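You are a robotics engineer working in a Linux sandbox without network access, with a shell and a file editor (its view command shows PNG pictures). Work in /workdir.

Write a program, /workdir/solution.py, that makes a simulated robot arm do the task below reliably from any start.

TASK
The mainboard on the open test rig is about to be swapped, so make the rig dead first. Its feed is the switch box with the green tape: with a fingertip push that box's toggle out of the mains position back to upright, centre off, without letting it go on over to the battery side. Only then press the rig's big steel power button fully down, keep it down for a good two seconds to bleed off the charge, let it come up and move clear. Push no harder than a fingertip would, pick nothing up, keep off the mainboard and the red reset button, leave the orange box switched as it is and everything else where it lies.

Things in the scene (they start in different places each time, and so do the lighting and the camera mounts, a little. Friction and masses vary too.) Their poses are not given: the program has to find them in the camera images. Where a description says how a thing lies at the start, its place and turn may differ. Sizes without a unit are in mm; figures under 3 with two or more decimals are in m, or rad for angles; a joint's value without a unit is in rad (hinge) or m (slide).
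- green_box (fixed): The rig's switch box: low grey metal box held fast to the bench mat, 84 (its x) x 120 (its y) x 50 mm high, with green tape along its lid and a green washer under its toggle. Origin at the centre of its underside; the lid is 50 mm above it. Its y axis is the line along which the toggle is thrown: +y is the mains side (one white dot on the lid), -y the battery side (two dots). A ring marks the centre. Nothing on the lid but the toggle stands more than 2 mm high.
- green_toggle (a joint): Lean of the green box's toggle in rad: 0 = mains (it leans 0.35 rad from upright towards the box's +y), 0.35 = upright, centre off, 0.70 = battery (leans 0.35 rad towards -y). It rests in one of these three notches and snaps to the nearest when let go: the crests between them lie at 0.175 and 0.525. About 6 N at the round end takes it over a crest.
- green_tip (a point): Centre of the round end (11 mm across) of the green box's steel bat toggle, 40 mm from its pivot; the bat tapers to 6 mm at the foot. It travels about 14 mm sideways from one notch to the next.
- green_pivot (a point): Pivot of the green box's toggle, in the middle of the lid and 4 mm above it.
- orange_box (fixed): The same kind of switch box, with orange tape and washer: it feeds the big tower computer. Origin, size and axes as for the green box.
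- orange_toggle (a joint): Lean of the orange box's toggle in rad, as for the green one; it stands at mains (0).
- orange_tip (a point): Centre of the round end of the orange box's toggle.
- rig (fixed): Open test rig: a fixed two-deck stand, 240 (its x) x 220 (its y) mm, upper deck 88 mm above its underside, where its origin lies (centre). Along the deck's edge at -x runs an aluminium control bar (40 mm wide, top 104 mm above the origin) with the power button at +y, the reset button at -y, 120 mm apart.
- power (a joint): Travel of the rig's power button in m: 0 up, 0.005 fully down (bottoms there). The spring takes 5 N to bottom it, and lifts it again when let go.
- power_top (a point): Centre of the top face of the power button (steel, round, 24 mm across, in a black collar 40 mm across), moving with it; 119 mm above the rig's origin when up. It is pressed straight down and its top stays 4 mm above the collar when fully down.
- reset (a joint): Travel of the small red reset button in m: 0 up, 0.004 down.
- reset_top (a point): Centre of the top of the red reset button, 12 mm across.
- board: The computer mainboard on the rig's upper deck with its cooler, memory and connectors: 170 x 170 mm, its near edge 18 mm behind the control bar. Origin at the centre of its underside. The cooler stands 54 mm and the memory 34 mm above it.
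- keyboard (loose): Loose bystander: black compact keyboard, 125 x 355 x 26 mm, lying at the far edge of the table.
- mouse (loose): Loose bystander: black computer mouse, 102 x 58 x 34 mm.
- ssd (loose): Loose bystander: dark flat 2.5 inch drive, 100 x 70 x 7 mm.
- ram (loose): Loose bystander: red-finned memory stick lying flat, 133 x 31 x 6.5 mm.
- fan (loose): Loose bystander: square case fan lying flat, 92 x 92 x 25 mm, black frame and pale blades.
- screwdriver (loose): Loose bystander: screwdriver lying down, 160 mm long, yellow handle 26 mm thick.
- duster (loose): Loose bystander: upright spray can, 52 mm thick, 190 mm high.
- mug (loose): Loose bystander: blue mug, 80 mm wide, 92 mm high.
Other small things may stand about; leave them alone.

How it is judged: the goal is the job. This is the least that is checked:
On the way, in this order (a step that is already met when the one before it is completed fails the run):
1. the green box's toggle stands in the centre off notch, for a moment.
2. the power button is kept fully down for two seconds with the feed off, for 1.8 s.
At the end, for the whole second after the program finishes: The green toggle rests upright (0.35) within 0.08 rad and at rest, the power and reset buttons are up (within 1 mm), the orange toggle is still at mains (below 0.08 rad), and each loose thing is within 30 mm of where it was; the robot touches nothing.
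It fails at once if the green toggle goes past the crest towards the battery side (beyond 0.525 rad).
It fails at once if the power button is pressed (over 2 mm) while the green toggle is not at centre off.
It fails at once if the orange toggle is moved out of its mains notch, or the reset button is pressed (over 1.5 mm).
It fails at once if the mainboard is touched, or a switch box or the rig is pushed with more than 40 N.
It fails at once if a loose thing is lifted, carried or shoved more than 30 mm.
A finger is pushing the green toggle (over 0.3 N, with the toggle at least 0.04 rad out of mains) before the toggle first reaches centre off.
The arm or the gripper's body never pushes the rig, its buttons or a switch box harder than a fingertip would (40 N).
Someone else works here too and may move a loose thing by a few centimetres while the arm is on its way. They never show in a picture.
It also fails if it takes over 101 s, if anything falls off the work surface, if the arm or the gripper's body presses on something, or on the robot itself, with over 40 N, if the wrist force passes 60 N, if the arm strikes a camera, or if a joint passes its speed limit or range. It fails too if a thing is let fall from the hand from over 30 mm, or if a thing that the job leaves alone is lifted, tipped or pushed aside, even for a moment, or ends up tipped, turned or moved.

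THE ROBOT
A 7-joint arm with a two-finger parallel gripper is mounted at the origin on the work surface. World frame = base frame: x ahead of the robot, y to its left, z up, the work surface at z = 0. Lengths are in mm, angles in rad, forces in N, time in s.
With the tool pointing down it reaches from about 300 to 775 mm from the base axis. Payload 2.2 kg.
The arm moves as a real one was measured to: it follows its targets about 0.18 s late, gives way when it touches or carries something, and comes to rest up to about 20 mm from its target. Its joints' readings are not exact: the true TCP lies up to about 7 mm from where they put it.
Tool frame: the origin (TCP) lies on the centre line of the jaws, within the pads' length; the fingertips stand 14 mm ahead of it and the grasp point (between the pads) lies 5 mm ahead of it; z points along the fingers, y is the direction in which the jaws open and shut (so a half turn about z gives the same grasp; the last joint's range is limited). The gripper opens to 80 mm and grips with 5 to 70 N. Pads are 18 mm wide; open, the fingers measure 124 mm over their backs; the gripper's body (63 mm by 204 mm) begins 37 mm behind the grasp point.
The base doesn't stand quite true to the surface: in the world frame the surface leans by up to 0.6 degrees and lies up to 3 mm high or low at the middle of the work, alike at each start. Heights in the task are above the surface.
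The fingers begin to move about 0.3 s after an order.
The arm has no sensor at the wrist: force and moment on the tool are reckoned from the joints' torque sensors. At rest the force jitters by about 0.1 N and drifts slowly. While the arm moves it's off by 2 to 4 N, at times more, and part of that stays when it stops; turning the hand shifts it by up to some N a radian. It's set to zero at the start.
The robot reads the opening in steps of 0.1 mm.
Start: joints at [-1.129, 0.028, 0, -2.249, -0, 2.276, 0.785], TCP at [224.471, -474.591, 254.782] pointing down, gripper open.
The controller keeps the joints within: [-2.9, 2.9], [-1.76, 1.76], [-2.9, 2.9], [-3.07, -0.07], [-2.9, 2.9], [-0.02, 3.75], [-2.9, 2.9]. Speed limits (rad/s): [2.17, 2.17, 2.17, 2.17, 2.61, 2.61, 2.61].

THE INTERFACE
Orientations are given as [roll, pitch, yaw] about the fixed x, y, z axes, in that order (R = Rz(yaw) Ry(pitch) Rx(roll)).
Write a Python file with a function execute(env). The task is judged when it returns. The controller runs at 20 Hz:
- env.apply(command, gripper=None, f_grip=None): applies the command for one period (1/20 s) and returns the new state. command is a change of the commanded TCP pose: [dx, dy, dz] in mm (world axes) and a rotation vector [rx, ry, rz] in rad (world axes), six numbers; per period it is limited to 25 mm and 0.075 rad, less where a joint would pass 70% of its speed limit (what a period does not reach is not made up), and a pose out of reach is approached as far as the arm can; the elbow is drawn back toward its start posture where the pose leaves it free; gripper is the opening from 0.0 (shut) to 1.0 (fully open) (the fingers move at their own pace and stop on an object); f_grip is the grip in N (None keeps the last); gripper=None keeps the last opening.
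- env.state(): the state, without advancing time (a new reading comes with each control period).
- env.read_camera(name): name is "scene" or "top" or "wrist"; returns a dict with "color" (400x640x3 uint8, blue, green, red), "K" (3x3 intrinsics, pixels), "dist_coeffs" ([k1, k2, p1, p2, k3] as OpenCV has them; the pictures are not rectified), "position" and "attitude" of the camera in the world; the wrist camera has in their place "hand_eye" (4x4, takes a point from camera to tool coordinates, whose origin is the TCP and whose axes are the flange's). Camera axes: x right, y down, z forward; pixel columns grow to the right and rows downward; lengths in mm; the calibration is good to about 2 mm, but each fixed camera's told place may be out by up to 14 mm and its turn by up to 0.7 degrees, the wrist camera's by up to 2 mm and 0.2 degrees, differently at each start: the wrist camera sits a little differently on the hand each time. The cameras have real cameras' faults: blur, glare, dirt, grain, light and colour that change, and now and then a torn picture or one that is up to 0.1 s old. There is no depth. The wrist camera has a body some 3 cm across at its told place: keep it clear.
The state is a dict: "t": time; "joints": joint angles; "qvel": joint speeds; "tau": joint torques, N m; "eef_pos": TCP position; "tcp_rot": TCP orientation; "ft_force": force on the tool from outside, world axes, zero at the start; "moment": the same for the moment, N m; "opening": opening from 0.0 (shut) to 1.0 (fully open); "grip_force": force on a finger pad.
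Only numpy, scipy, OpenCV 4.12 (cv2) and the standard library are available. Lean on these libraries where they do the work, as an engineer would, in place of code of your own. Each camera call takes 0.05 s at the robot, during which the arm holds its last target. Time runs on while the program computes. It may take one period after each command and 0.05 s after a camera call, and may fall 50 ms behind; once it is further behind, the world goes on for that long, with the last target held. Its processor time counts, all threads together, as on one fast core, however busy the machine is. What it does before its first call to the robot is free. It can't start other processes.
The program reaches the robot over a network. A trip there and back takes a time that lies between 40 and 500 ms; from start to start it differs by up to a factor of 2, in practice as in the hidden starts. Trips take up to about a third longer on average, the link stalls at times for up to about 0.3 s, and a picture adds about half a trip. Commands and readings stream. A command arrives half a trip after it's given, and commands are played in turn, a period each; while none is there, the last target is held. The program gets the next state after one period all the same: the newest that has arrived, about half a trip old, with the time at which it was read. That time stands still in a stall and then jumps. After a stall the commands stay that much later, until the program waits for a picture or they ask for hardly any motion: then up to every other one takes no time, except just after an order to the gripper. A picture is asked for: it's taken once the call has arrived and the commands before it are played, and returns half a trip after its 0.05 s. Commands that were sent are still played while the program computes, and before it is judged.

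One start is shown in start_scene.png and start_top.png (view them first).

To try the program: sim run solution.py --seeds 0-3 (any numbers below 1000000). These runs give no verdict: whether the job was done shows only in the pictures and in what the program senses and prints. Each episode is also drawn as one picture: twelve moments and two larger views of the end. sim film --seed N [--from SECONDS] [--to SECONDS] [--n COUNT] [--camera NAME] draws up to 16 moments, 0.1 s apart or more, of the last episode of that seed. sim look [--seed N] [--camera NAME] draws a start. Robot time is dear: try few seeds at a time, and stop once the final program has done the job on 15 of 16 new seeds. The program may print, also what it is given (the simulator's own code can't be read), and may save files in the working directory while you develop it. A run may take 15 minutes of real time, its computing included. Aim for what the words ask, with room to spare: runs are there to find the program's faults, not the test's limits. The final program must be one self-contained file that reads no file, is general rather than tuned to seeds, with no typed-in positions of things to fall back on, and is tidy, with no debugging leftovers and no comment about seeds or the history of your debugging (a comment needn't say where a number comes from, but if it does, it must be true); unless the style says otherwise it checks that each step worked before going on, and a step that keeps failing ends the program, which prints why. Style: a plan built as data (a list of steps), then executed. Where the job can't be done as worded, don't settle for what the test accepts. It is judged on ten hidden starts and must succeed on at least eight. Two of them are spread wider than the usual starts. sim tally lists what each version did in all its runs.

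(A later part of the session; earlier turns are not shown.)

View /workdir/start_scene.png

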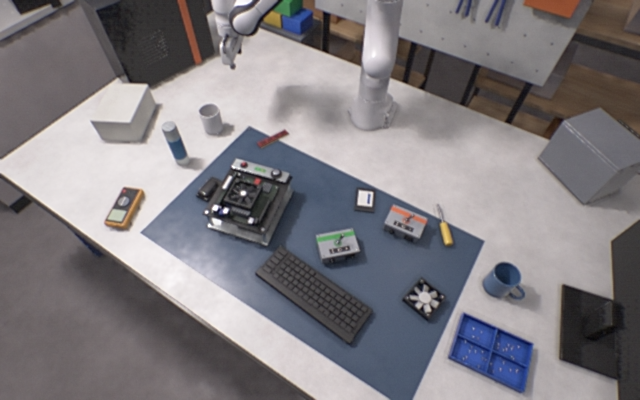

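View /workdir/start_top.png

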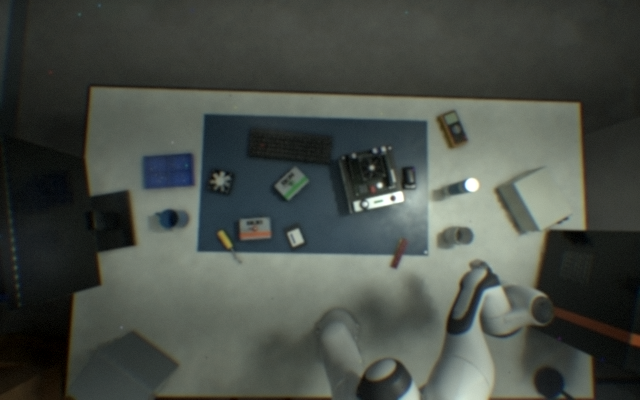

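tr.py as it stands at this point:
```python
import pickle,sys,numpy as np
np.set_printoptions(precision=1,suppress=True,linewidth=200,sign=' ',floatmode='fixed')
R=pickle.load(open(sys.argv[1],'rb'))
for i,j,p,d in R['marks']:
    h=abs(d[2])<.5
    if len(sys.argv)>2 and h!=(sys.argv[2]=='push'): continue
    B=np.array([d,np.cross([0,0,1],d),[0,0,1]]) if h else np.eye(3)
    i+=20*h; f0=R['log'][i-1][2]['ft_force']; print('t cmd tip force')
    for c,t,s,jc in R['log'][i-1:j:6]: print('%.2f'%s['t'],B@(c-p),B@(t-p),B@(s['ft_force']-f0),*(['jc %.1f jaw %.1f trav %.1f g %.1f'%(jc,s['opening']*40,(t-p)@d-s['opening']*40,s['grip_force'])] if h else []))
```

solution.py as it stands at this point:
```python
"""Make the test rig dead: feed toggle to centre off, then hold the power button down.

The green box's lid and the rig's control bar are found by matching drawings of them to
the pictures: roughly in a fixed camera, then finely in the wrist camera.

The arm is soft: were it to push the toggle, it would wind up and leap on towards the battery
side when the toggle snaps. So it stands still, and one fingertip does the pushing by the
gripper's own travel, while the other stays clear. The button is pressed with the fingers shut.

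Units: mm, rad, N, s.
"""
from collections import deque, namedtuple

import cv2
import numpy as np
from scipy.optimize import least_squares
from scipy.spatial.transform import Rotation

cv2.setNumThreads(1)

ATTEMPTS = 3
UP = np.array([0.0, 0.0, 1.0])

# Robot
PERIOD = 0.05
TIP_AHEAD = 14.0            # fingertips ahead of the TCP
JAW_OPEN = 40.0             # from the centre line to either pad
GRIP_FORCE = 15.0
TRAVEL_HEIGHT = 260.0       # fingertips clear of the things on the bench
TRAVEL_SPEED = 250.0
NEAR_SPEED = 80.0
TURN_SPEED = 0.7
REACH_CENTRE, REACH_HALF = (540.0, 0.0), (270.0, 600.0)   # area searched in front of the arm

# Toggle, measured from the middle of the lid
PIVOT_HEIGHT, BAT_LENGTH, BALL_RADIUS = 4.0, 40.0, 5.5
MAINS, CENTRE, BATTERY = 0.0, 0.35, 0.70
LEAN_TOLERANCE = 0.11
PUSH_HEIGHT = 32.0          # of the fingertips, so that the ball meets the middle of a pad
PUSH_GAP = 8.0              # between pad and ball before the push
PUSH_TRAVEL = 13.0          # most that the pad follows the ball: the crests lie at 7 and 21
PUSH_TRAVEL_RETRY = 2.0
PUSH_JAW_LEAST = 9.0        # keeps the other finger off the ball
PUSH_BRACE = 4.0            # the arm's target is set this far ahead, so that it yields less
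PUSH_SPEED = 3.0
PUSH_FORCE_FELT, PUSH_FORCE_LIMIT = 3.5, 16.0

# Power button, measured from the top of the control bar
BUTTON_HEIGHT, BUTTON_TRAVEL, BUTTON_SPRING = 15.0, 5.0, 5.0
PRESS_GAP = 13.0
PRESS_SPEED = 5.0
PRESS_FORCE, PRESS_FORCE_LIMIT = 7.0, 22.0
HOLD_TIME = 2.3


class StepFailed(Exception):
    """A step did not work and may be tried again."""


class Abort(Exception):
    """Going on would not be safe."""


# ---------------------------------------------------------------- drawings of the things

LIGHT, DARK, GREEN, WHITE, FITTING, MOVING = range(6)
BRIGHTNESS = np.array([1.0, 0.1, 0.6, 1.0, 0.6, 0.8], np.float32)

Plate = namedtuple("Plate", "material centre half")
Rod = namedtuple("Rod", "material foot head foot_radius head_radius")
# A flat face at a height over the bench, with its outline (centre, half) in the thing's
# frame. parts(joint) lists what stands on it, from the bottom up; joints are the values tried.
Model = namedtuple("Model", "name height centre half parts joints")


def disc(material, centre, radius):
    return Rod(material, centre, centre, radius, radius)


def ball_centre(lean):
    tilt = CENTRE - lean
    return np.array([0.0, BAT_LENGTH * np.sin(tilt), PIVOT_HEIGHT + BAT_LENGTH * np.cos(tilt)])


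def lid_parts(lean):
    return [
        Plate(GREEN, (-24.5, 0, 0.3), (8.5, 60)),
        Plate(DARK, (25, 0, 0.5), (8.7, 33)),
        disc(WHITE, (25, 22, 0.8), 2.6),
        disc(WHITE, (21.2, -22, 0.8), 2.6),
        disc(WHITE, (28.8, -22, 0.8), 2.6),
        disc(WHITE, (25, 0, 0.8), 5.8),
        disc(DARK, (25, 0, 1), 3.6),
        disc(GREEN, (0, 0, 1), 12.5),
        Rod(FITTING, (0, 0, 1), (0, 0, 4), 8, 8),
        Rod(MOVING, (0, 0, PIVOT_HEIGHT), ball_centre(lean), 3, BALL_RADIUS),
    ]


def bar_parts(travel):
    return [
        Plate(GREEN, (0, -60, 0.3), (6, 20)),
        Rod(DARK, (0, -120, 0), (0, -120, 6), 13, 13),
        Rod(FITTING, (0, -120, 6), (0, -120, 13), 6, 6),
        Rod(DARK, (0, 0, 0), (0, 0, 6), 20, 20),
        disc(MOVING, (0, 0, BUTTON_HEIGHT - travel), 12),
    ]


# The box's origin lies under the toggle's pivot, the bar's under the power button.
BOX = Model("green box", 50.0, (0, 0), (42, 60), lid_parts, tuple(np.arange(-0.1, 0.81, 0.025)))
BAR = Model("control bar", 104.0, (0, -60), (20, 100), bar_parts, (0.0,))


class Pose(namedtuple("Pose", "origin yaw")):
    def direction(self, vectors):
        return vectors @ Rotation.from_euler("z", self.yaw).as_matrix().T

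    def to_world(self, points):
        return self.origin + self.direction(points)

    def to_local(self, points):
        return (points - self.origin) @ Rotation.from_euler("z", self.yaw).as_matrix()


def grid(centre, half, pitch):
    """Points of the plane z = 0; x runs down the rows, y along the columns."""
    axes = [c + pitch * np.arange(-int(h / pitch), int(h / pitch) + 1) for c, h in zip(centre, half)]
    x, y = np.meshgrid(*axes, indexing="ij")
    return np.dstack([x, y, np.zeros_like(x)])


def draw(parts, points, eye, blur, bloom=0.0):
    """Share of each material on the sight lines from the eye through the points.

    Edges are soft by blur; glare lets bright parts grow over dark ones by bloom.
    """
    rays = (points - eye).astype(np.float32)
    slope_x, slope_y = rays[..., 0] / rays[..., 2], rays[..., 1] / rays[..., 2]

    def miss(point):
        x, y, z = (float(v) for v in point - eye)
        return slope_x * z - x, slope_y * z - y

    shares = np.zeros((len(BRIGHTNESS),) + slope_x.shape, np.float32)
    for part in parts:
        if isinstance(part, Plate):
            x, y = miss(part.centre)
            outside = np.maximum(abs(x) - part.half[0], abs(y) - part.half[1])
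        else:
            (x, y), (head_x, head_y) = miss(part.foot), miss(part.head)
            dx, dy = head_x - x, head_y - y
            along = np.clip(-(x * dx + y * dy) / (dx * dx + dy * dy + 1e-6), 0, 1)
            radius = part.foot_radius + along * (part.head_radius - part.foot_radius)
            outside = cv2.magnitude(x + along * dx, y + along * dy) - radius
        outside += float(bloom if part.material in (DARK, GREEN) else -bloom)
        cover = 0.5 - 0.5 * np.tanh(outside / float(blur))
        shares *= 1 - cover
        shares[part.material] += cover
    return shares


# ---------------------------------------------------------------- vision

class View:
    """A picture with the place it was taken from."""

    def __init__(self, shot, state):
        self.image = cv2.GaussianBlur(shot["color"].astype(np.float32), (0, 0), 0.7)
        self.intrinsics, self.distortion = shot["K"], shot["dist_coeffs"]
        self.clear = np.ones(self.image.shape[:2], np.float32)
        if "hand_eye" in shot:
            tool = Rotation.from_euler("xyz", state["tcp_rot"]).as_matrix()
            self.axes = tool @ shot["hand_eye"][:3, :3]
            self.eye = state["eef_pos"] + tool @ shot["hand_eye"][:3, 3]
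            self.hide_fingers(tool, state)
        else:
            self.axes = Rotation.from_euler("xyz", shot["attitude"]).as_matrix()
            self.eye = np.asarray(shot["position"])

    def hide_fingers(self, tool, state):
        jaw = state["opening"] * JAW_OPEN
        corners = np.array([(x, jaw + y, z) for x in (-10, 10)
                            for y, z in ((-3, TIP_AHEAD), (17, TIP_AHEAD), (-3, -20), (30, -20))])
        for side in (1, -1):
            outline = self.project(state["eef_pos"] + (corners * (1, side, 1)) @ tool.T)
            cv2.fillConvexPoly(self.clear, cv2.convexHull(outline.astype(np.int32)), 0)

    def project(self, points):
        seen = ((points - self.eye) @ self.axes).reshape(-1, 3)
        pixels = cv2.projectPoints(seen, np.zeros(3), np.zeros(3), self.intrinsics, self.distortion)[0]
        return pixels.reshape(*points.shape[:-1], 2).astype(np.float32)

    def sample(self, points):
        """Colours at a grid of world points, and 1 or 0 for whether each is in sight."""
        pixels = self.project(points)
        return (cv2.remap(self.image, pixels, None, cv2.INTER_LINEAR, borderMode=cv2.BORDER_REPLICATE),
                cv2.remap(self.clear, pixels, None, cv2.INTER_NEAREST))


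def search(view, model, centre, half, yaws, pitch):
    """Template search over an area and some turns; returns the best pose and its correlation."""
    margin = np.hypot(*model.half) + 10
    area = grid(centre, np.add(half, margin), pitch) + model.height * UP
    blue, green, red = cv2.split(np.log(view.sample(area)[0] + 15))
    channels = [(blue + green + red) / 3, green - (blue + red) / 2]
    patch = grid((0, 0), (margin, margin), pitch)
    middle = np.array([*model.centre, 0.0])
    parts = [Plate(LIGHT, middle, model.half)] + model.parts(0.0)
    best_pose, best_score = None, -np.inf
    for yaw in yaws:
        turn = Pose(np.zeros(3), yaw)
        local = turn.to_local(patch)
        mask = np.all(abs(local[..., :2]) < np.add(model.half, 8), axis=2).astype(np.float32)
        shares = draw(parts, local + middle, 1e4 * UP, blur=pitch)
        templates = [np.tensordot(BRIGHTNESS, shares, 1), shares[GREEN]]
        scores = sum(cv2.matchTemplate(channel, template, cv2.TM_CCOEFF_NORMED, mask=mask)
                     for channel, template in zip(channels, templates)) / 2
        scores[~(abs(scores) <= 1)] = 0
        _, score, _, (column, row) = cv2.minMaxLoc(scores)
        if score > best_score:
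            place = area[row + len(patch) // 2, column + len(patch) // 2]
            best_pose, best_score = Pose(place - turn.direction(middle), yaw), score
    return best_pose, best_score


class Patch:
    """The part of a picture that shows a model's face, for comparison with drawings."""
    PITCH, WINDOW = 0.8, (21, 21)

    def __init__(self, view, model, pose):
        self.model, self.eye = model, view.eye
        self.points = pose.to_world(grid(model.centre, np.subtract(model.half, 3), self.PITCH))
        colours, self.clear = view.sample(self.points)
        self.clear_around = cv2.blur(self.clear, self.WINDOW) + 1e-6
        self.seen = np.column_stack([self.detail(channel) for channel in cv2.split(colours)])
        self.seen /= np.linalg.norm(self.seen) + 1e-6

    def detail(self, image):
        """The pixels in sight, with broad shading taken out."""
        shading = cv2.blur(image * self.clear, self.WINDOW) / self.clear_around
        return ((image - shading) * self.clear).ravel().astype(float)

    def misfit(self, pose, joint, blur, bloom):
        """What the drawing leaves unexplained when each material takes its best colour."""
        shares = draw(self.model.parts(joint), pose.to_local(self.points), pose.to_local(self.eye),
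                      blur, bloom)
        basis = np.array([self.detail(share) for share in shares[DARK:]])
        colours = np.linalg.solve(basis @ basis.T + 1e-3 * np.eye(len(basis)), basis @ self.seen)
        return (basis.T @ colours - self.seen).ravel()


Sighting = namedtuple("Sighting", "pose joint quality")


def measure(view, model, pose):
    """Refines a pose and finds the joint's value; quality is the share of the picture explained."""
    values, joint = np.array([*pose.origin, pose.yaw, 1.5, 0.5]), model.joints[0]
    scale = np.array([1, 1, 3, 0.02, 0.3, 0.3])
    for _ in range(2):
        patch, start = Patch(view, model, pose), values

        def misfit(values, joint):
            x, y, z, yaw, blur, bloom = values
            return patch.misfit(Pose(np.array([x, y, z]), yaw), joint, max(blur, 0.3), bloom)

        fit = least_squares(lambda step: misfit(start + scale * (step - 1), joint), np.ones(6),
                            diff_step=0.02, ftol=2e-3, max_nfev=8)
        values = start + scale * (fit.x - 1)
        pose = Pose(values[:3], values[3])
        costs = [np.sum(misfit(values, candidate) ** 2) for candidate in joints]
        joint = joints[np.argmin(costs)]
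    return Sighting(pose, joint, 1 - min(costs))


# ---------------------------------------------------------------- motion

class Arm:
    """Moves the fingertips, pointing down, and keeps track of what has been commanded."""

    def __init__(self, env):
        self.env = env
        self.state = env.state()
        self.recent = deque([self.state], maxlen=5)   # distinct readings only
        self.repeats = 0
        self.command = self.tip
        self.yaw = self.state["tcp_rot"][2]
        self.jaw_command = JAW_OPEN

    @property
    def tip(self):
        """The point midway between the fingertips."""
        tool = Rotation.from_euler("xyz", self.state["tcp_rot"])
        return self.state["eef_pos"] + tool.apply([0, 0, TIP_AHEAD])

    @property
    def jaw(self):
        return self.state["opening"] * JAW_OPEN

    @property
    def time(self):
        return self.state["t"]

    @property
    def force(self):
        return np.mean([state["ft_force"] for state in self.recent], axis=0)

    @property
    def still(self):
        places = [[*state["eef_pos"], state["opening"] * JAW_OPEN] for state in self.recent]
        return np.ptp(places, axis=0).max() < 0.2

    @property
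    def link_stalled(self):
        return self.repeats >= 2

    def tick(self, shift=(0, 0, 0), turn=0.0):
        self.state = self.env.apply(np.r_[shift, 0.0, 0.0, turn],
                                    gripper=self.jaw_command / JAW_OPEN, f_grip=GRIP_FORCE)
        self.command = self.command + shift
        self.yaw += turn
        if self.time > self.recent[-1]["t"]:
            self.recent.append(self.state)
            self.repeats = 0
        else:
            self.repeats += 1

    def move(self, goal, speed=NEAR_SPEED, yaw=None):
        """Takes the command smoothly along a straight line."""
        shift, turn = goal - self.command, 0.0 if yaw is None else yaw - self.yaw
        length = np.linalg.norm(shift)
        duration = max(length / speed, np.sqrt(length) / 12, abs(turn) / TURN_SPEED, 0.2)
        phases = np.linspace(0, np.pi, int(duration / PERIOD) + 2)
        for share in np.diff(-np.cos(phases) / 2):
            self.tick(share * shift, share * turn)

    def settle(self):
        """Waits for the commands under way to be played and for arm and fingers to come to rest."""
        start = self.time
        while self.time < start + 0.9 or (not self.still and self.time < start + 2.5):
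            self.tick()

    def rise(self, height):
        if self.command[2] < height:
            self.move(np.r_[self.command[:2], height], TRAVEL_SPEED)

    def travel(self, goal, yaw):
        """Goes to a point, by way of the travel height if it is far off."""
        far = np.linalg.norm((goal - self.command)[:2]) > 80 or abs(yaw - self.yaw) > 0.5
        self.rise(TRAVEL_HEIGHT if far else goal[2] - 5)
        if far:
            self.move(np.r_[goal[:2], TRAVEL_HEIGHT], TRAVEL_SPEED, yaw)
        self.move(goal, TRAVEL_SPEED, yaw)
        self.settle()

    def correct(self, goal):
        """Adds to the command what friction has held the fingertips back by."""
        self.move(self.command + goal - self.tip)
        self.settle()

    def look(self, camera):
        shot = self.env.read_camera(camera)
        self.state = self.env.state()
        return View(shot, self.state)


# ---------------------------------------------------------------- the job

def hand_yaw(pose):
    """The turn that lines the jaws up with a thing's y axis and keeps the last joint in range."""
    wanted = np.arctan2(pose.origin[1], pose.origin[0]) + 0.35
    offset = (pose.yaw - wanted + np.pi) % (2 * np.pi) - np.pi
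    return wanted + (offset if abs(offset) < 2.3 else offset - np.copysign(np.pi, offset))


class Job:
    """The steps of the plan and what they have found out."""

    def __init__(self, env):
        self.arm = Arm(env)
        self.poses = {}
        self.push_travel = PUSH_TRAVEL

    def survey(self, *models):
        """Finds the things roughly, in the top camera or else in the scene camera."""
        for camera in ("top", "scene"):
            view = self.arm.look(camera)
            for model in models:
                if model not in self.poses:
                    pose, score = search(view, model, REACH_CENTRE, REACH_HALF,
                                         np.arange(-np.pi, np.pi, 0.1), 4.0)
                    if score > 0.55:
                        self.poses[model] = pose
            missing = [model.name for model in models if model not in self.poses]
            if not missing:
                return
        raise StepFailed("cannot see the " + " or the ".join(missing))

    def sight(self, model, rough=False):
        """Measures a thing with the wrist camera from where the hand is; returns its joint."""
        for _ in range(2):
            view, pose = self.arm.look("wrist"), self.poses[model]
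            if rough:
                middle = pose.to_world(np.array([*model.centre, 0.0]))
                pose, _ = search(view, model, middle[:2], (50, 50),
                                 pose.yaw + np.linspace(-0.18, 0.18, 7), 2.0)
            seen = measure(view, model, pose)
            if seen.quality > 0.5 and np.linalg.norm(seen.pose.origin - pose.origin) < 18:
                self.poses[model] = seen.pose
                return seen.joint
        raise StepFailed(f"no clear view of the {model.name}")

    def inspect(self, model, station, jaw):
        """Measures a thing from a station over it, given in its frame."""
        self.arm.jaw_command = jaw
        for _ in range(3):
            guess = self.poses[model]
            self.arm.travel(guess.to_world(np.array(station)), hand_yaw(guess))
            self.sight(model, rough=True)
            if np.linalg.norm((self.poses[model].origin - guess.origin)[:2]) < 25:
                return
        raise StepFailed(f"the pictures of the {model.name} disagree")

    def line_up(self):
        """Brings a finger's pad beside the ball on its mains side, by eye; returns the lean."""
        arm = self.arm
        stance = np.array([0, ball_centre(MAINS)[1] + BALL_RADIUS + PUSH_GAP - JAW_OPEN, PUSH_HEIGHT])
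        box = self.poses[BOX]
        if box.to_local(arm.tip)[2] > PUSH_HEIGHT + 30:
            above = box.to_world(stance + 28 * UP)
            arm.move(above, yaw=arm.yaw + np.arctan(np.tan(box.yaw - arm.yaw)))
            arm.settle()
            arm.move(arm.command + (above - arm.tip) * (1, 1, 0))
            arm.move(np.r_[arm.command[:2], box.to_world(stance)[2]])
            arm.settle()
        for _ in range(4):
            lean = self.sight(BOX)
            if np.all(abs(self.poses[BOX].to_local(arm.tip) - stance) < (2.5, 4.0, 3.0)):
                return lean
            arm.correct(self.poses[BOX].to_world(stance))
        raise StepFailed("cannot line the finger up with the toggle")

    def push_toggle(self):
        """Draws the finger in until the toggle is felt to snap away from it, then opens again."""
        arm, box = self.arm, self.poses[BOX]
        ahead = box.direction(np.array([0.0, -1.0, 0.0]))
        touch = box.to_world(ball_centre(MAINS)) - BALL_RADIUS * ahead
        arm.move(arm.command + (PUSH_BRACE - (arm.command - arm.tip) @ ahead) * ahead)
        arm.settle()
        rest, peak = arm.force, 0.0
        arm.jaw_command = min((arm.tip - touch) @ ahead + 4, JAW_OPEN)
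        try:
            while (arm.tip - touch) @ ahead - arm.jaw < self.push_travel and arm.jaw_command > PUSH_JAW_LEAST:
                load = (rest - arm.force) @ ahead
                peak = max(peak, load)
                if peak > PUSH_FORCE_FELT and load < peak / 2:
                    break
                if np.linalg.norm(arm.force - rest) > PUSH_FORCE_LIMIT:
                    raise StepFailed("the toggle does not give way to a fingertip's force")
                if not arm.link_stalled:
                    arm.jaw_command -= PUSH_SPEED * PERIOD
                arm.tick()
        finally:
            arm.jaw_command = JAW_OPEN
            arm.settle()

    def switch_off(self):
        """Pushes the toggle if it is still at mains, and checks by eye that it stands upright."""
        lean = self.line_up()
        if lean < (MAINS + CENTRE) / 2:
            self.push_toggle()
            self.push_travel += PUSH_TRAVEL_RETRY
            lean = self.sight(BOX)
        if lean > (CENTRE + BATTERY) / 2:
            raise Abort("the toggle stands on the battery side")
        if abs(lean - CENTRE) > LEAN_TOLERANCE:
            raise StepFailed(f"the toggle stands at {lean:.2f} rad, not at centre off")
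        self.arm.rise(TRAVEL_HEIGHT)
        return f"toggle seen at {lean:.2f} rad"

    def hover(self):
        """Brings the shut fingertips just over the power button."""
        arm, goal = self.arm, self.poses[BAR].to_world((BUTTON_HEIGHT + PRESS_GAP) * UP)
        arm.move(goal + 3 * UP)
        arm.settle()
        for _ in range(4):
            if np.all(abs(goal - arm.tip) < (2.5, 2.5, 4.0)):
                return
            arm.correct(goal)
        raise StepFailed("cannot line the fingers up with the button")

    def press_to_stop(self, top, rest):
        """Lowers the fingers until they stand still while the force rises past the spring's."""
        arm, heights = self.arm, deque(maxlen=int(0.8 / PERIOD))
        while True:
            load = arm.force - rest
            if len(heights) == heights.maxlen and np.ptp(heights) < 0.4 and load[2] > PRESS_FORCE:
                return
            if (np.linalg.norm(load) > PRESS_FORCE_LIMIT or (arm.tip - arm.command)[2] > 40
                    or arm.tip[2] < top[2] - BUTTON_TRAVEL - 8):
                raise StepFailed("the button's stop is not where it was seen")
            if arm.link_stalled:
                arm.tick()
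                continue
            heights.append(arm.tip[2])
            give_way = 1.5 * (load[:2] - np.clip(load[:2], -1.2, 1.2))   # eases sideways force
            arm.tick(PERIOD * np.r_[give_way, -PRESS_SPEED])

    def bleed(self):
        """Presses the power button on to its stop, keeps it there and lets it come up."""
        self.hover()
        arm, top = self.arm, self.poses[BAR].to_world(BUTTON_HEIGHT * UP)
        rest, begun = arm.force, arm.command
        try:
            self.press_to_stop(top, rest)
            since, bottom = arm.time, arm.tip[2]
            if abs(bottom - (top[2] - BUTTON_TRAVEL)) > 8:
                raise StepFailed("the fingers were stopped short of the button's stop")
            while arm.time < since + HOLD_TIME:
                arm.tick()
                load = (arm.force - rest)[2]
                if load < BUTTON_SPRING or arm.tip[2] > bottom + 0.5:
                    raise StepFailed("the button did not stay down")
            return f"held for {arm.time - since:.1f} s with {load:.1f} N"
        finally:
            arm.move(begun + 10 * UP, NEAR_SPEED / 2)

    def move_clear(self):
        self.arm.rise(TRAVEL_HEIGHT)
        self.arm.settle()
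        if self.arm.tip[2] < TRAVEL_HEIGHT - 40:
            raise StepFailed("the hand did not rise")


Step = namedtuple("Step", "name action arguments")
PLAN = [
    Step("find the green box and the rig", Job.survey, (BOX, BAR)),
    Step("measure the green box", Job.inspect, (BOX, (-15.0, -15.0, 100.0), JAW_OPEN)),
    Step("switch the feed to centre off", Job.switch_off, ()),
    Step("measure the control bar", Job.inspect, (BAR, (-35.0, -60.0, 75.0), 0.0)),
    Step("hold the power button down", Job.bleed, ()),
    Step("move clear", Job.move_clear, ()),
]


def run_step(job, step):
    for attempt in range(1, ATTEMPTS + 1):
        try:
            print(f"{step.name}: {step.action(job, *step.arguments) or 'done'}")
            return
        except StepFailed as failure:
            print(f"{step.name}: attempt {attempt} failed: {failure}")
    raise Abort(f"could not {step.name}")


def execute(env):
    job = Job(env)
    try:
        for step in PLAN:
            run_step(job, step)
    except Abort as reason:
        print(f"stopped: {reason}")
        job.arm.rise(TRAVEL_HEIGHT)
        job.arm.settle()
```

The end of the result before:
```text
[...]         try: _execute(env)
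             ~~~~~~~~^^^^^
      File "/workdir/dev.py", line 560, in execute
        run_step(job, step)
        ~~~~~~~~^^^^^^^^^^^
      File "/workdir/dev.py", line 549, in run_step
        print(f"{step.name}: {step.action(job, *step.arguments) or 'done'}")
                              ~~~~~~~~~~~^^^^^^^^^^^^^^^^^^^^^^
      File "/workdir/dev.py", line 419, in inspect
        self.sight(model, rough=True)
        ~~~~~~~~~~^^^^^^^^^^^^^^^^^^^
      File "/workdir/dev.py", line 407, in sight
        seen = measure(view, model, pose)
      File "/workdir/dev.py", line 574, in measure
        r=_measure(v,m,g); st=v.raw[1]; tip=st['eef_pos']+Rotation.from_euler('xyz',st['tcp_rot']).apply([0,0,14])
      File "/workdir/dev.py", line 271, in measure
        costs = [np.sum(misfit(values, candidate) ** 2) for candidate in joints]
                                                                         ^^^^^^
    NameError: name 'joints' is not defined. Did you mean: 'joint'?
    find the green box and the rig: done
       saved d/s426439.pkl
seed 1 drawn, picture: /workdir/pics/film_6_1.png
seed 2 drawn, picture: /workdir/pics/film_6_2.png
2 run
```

```bash
cd /workdir; sed -i 's/candidate in joints\]/candidate in model.joints]/; s/joint = joints\[np/joint = model.joints[np/' solution.py
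python3 - <<'E' && { cat solution.py tail.py > dev.py; rm d/s*.pkl; sim run dev.py --seeds 1;  for f in d/s*.pkl; do python3 tr.py $f; done; }
import pickle
from solution import *
log,shots=pickle.load(open('d/ex1.pkl','rb'))
for k in range(3,7): print(measure(View(*shots[k]),BOX,Pose(np.array([502,324,50.]),.88)))
E
```

```text
Sighting(pose=Pose(origin=array([502.50446603, 322.63096638,  51.91588588]), yaw=np.float64(0.8988113972255647)), joint=np.float64(0.14999999999999994), quality=np.float64(0.884139233197938))
Sighting(pose=Pose(origin=array([501.33661131, 326.29698137,  50.87923737]), yaw=np.float64(0.902729650485123)), joint=np.float64(0.09999999999999995), quality=np.float64(0.7506405829828865))
Sighting(pose=Pose(origin=array([501.30810068, 326.71073086,  53.12094199]), yaw=np.float64(0.9086240354484277)), joint=np.float64(0.04999999999999996), quality=np.float64(0.7286814041830041))
Sighting(pose=Pose(origin=array([501.6321867 , 322.33944855,  54.37685923]), yaw=np.float64(0.9062558597371531)), joint=np.float64(0.024999999999999967), quality=np.float64(0.9025595534034846))
seed 1: ran (49.78 s, 3.58 s of it while the program computed)
  peaks (forces smoothed over 0.04 s; joint_speed as a share of its limit): {'wrist_N': 10.68, 'joint_speed': 0.39}
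  printed:
    find the green box and the rig: done
       t=10.5 green box [545.7 442.5  55.5] yaw 0.157 joint -0.000 q 0.79 d [1.7 0.5 5.5] tip [-25.2   4.6  86.9]
    measure the green box: done
       t=15.3 green box [543.8 442.6  55.1] yaw 0.165 joint -0.000 q 0.80 d [-2.   0.1 -0.4] tip [  1.8 -13.3  29.4]
       push: max travel 16.7 min jaw 17.5 peak 7.4
       t=26.6 green box [543.5 443.   54.7] yaw 0.152 joint 0.350 q 0.78 d [-0.2  0.4 -0.3] tip [  8.6 -15.7  30.6]
    switch the feed to centre off: toggle seen at 0.35 rad
       t=32.7 control bar [489.3 -48.  106. ] yaw 0.341 joint 0.000 q 0.78 d [2.3 1.8 2. ] tip [-37.5 -37.6  70.1]
    measure the control bar: done
       press [ 0.4  0.7 -2.8] [-3.9  1.   8.3]
    hold the power button down: held for 2.3 s with 10.0 N
    move clear: done
       saved d/s408029.pkl
seed 1 drawn, picture: /workdir/pics/film_7_1.png
1 run
t cmd tip force
16.52 [ 36.5   6.5   0.4] [37.8  4.6 -2.7] [ 0.0  0.0  0.0] jc 40.0 jaw 40.0 trav -2.3 g 0.0
16.80 [ 36.5   6.5   0.4] [37.7  4.6 -2.7] [ 0.1 -0.6  0.4] jc 39.7 jaw 40.0 trav -2.3 g 0.0
17.11 [ 36.5   6.5   0.4] [37.8  4.6 -2.7] [-0.2 -0.6  0.5] jc 38.8 jaw 40.0 trav -2.2 g 0.0
17.42 [ 36.5   6.5   0.4] [38.0  4.7 -2.7] [-0.7 -0.3  0.4] jc 37.9 jaw 40.0 trav -2.1 g 0.0
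17.67 [ 36.5   6.5   0.4] [38.1  4.8 -2.7] [-0.9 -0.4  0.4] jc 37.0 jaw 39.5 trav -1.4 g 0.0
18.01 [ 36.5   6.5   0.4] [38.1  4.7 -2.7] [-1.2 -0.4  0.4] jc 36.1 jaw 38.5 trav -0.5 g 0.0
18.31 [ 36.5   6.5   0.4] [38.0  4.7 -2.7] [-0.8 -0.4  0.5] jc 35.2 jaw 37.6 trav 0.4 g 0.0
18.60 [ 36.5   6.5   0.4] [38.1  4.7 -2.7] [-1.0 -0.6  0.5] jc 34.3 jaw 36.7 trav 1.3 g 0.0
18.91 [ 36.5   6.5   0.4] [37.9  4.6 -2.7] [-0.4  0.1  0.4] jc 33.4 jaw 35.9 trav 2.0 g 0.3
19.19 [ 36.5   6.5   0.4] [37.2  4.6 -2.6] [ 0.0  0.4  0.4] jc 32.5 jaw 35.0 trav 2.3 g 0.4
19.47 [ 36.5   6.5   0.4] [36.6  4.6 -2.5] [ 0.4  2.0 -0.9] jc 31.6 jaw 34.1 trav 2.5 g 0.7
19.82 [ 36.5   6.5   0.4] [35.9  4.6 -2.4] [-0.2  1.2 -1.8] jc 30.7 jaw 33.1 trav 2.8 g 0.9
20.10 [ 36.5   6.5   0.4] [35.3  4.7 -2.4] [-0.7  1.3 -2.7] jc 29.8 jaw 32.3 trav 3.0 g 1.2
20.38 [ 36.5   6.5   0.4] [34.6  4.7 -2.3] [-2.0  1.8 -3.3] jc 28.9 jaw 31.5 trav 3.2 g 1.4
20.70 [ 36.5   6.5   0.4] [33.9  4.7 -2.3] [-0.7  2.5 -1.5] jc 28.0 jaw 30.5 trav 3.4 g 1.7
20.98 [ 36.5   6.5   0.4] [33.2  4.7 -2.2] [-1.4  2.8 -1.7] jc 27.1 jaw 29.7 trav 3.6 g 1.8
21.29 [ 36.5   6.5   0.4] [32.5  4.7 -2.2] [-2.4  3.7 -2.3] jc 26.2 jaw 28.7 trav 3.8 g 2.0
21.57 [ 36.5   6.5   0.4] [31.9  4.8 -2.1] [-3.3  4.1 -1.2] jc 25.3 jaw 27.9 trav 4.0 g 2.2
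21.90 [ 36.5   6.5   0.4] [31.2  4.8 -2.0] [-4.2  3.8 -1.0] jc 24.4 jaw 26.9 trav 4.3 g 2.4
22.18 [ 36.5   6.5   0.4] [30.6  4.8 -1.9] [-4.8  3.9 -1.9] jc 23.5 jaw 26.0 trav 4.6 g 2.6
22.51 [ 36.5   6.5   0.4] [30.0  4.9 -1.8] [-5.0  4.0 -1.1] jc 22.6 jaw 25.0 trav 5.0 g 2.8
22.81 [ 36.5   6.5   0.4] [29.5  4.9 -1.7] [-6.1  4.6 -0.9] jc 21.7 jaw 24.1 trav 5.4 g 2.9
23.08 [ 36.5   6.5   0.4] [29.2  4.9 -1.5] [-7.5  4.4  0.2] jc 20.8 jaw 23.3 trav 5.8 g 2.9
23.40 [ 36.5   6.5   0.4] [28.8  5.0 -1.3] [-6.3  4.0  0.4] jc 19.9 jaw 22.4 trav 6.4 g 2.7
23.70 [ 36.5   6.5   0.4] [28.6  5.1 -1.1] [-6.1  3.7  1.5] jc 19.0 jaw 21.5 trav 7.1 g 2.4
23.98 [ 36.5   6.5   0.4] [28.5  5.2 -0.9] [-5.0  2.1  3.2] jc 18.1 jaw 20.6 trav 7.9 g 1.8
24.29 [ 36.5   6.5   0.4] [31.5  6.8 -1.1] [-1.4  0.8  0.5] jc 40.0 jaw 19.7 trav 11.9 g 0.0
24.62 [ 36.5   6.5   0.4] [34.7  8.4 -1.5] [-2.9  1.2 -0.3] jc 40.0 jaw 18.7 trav 16.0 g 0.7
24.91 [ 36.5   6.5   0.4] [34.4  8.2 -1.5] [-3.6  3.0  0.2] jc 40.0 jaw 17.9 trav 16.5 g 1.4
25.18 [ 36.5   6.5   0.4] [34.5  8.2 -1.7] [-1.4  1.8  0.8] jc 40.0 jaw 22.1 trav 12.4 g 0.0
25.50 [ 36.5   6.5   0.4] [34.6  8.3 -1.7] [-1.9  1.7  0.7] jc 40.0 jaw 37.6 trav -3.0 g 0.0
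25.81 [ 36.5   6.5   0.4] [34.6  8.3 -1.7] [-2.0  1.8  0.7] jc 40.0 jaw 40.0 trav -5.4 g 0.0
t cmd tip force
36.65 [  6.0   0.2  14.3] [-0.4  0.2 13.8] [ 0.0  0.0  0.0]
36.91 [  6.0   0.2  12.8] [-0.4  0.3 13.8] [-0.1 -0.6  0.4]
37.25 [  6.0   0.2  11.3] [-0.4  0.3 13.8] [ 0.0 -0.6  0.2]
37.53 [ 6.0  0.2  9.8] [-0.6  0.4 13.3] [ 0.4 -0.1  0.5]
37.84 [ 6.0  0.2  8.3] [-0.9  0.5 11.8] [ 0.3  0.9 -0.0]
38.16 [ 6.0  0.2  6.8] [-0.9  0.5 10.2] [ 1.0  1.3  0.1]
38.45 [ 6.2  0.2  5.3] [-0.8  0.5  8.8] [ 2.4 -1.1 -0.8]
38.75 [ 6.7  0.2  3.8] [-0.8  0.5  7.3] [ 2.1  0.9  0.8]
39.05 [ 7.2  0.2  2.3] [-0.7  0.6  5.8] [ 1.9  0.4  1.0]
39.34 [ 7.5  0.2  0.8] [-0.4  0.6  4.4] [ 1.4  1.3  1.0]
39.65 [ 7.5  0.2 -0.7] [ 0.1  0.6  2.8] [ 0.9  1.5  1.2]
39.85 [ 7.5  0.3 -2.2] [ 0.3  0.6  2.3] [-0.8  1.5  1.3]
40.24 [ 7.5  0.3 -3.5] [ 0.3  0.6  1.9] [-1.7  1.4  2.6]
40.53 [ 7.4  0.4 -5.0] [ 0.3  0.6  1.2] [-1.8  2.1  2.6]
40.84 [ 7.3  0.6 -6.5] [ 0.3  0.6  0.4] [-1.1  2.3  3.0]
41.15 [ 7.3  0.9 -8.0] [ 0.3  0.7 -0.4] [-0.5  1.4  3.9]
41.45 [ 7.3  1.0 -9.5] [ 0.4  0.7 -1.1] [-2.3  1.5  5.5]
41.76 [  7.0   1.2 -11.0] [ 0.4  0.7 -1.9] [-2.7  1.0  6.4]
42.05 [  6.4   1.2 -12.5] [ 0.4  0.7 -2.6] [-2.6  1.8  6.4]
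42.35 [  5.7   1.2 -14.0] [ 0.4  0.7 -2.8] [-3.2  1.0  7.8]
42.65 [  4.8   1.2 -15.5] [ 0.4  0.7 -2.8] [-3.9  1.1  8.5]
42.95 [  4.3   1.2 -16.2] [ 0.4  0.7 -2.9] [-4.7  1.1  9.2]
43.26 [  4.3   1.2 -16.2] [ 0.4  0.7 -2.9] [-5.4  1.3 10.2]
43.52 [  4.3   1.2 -16.2] [ 0.4  0.7 -2.9] [-5.4  1.2 10.5]
43.86 [  4.3   1.2 -16.2] [ 0.4  0.7 -2.9] [-5.2  1.2 10.4]
44.15 [  4.3   1.2 -16.2] [ 0.4  0.7 -2.9] [-5.3  1.2 10.5]
44.44 [  4.3   1.2 -16.2] [ 0.4  0.7 -2.9] [-5.4  1.2 10.5]
44.76 [  4.3   1.2 -16.2] [ 0.4  0.7 -2.9] [-5.3  1.2 10.2]
45.04 [  4.3   1.2 -16.2] [ 0.4  0.7 -2.9] [-5.3  1.1 10.3]
45.33 [  4.5   1.1 -10.8] [ 0.4  0.7 -2.9] [-5.4  1.0 10.3]
45.64 [ 5.2  0.7  5.5] [ 0.4  0.7 -2.9] [-5.2  1.0 10.1]
45.92 [  5.8   0.3  20.7] [ 0.4  0.7 -2.9] [-5.3  1.0 10.3]
46.24 [  6.0   0.2  27.7] [ 1.0  0.7 -1.5] [-4.8  0.1  4.5]
46.55 [  6.0   0.2  71.7] [ 5.6  0.5  9.6] [ 1.7 -1.3 -1.2]
```

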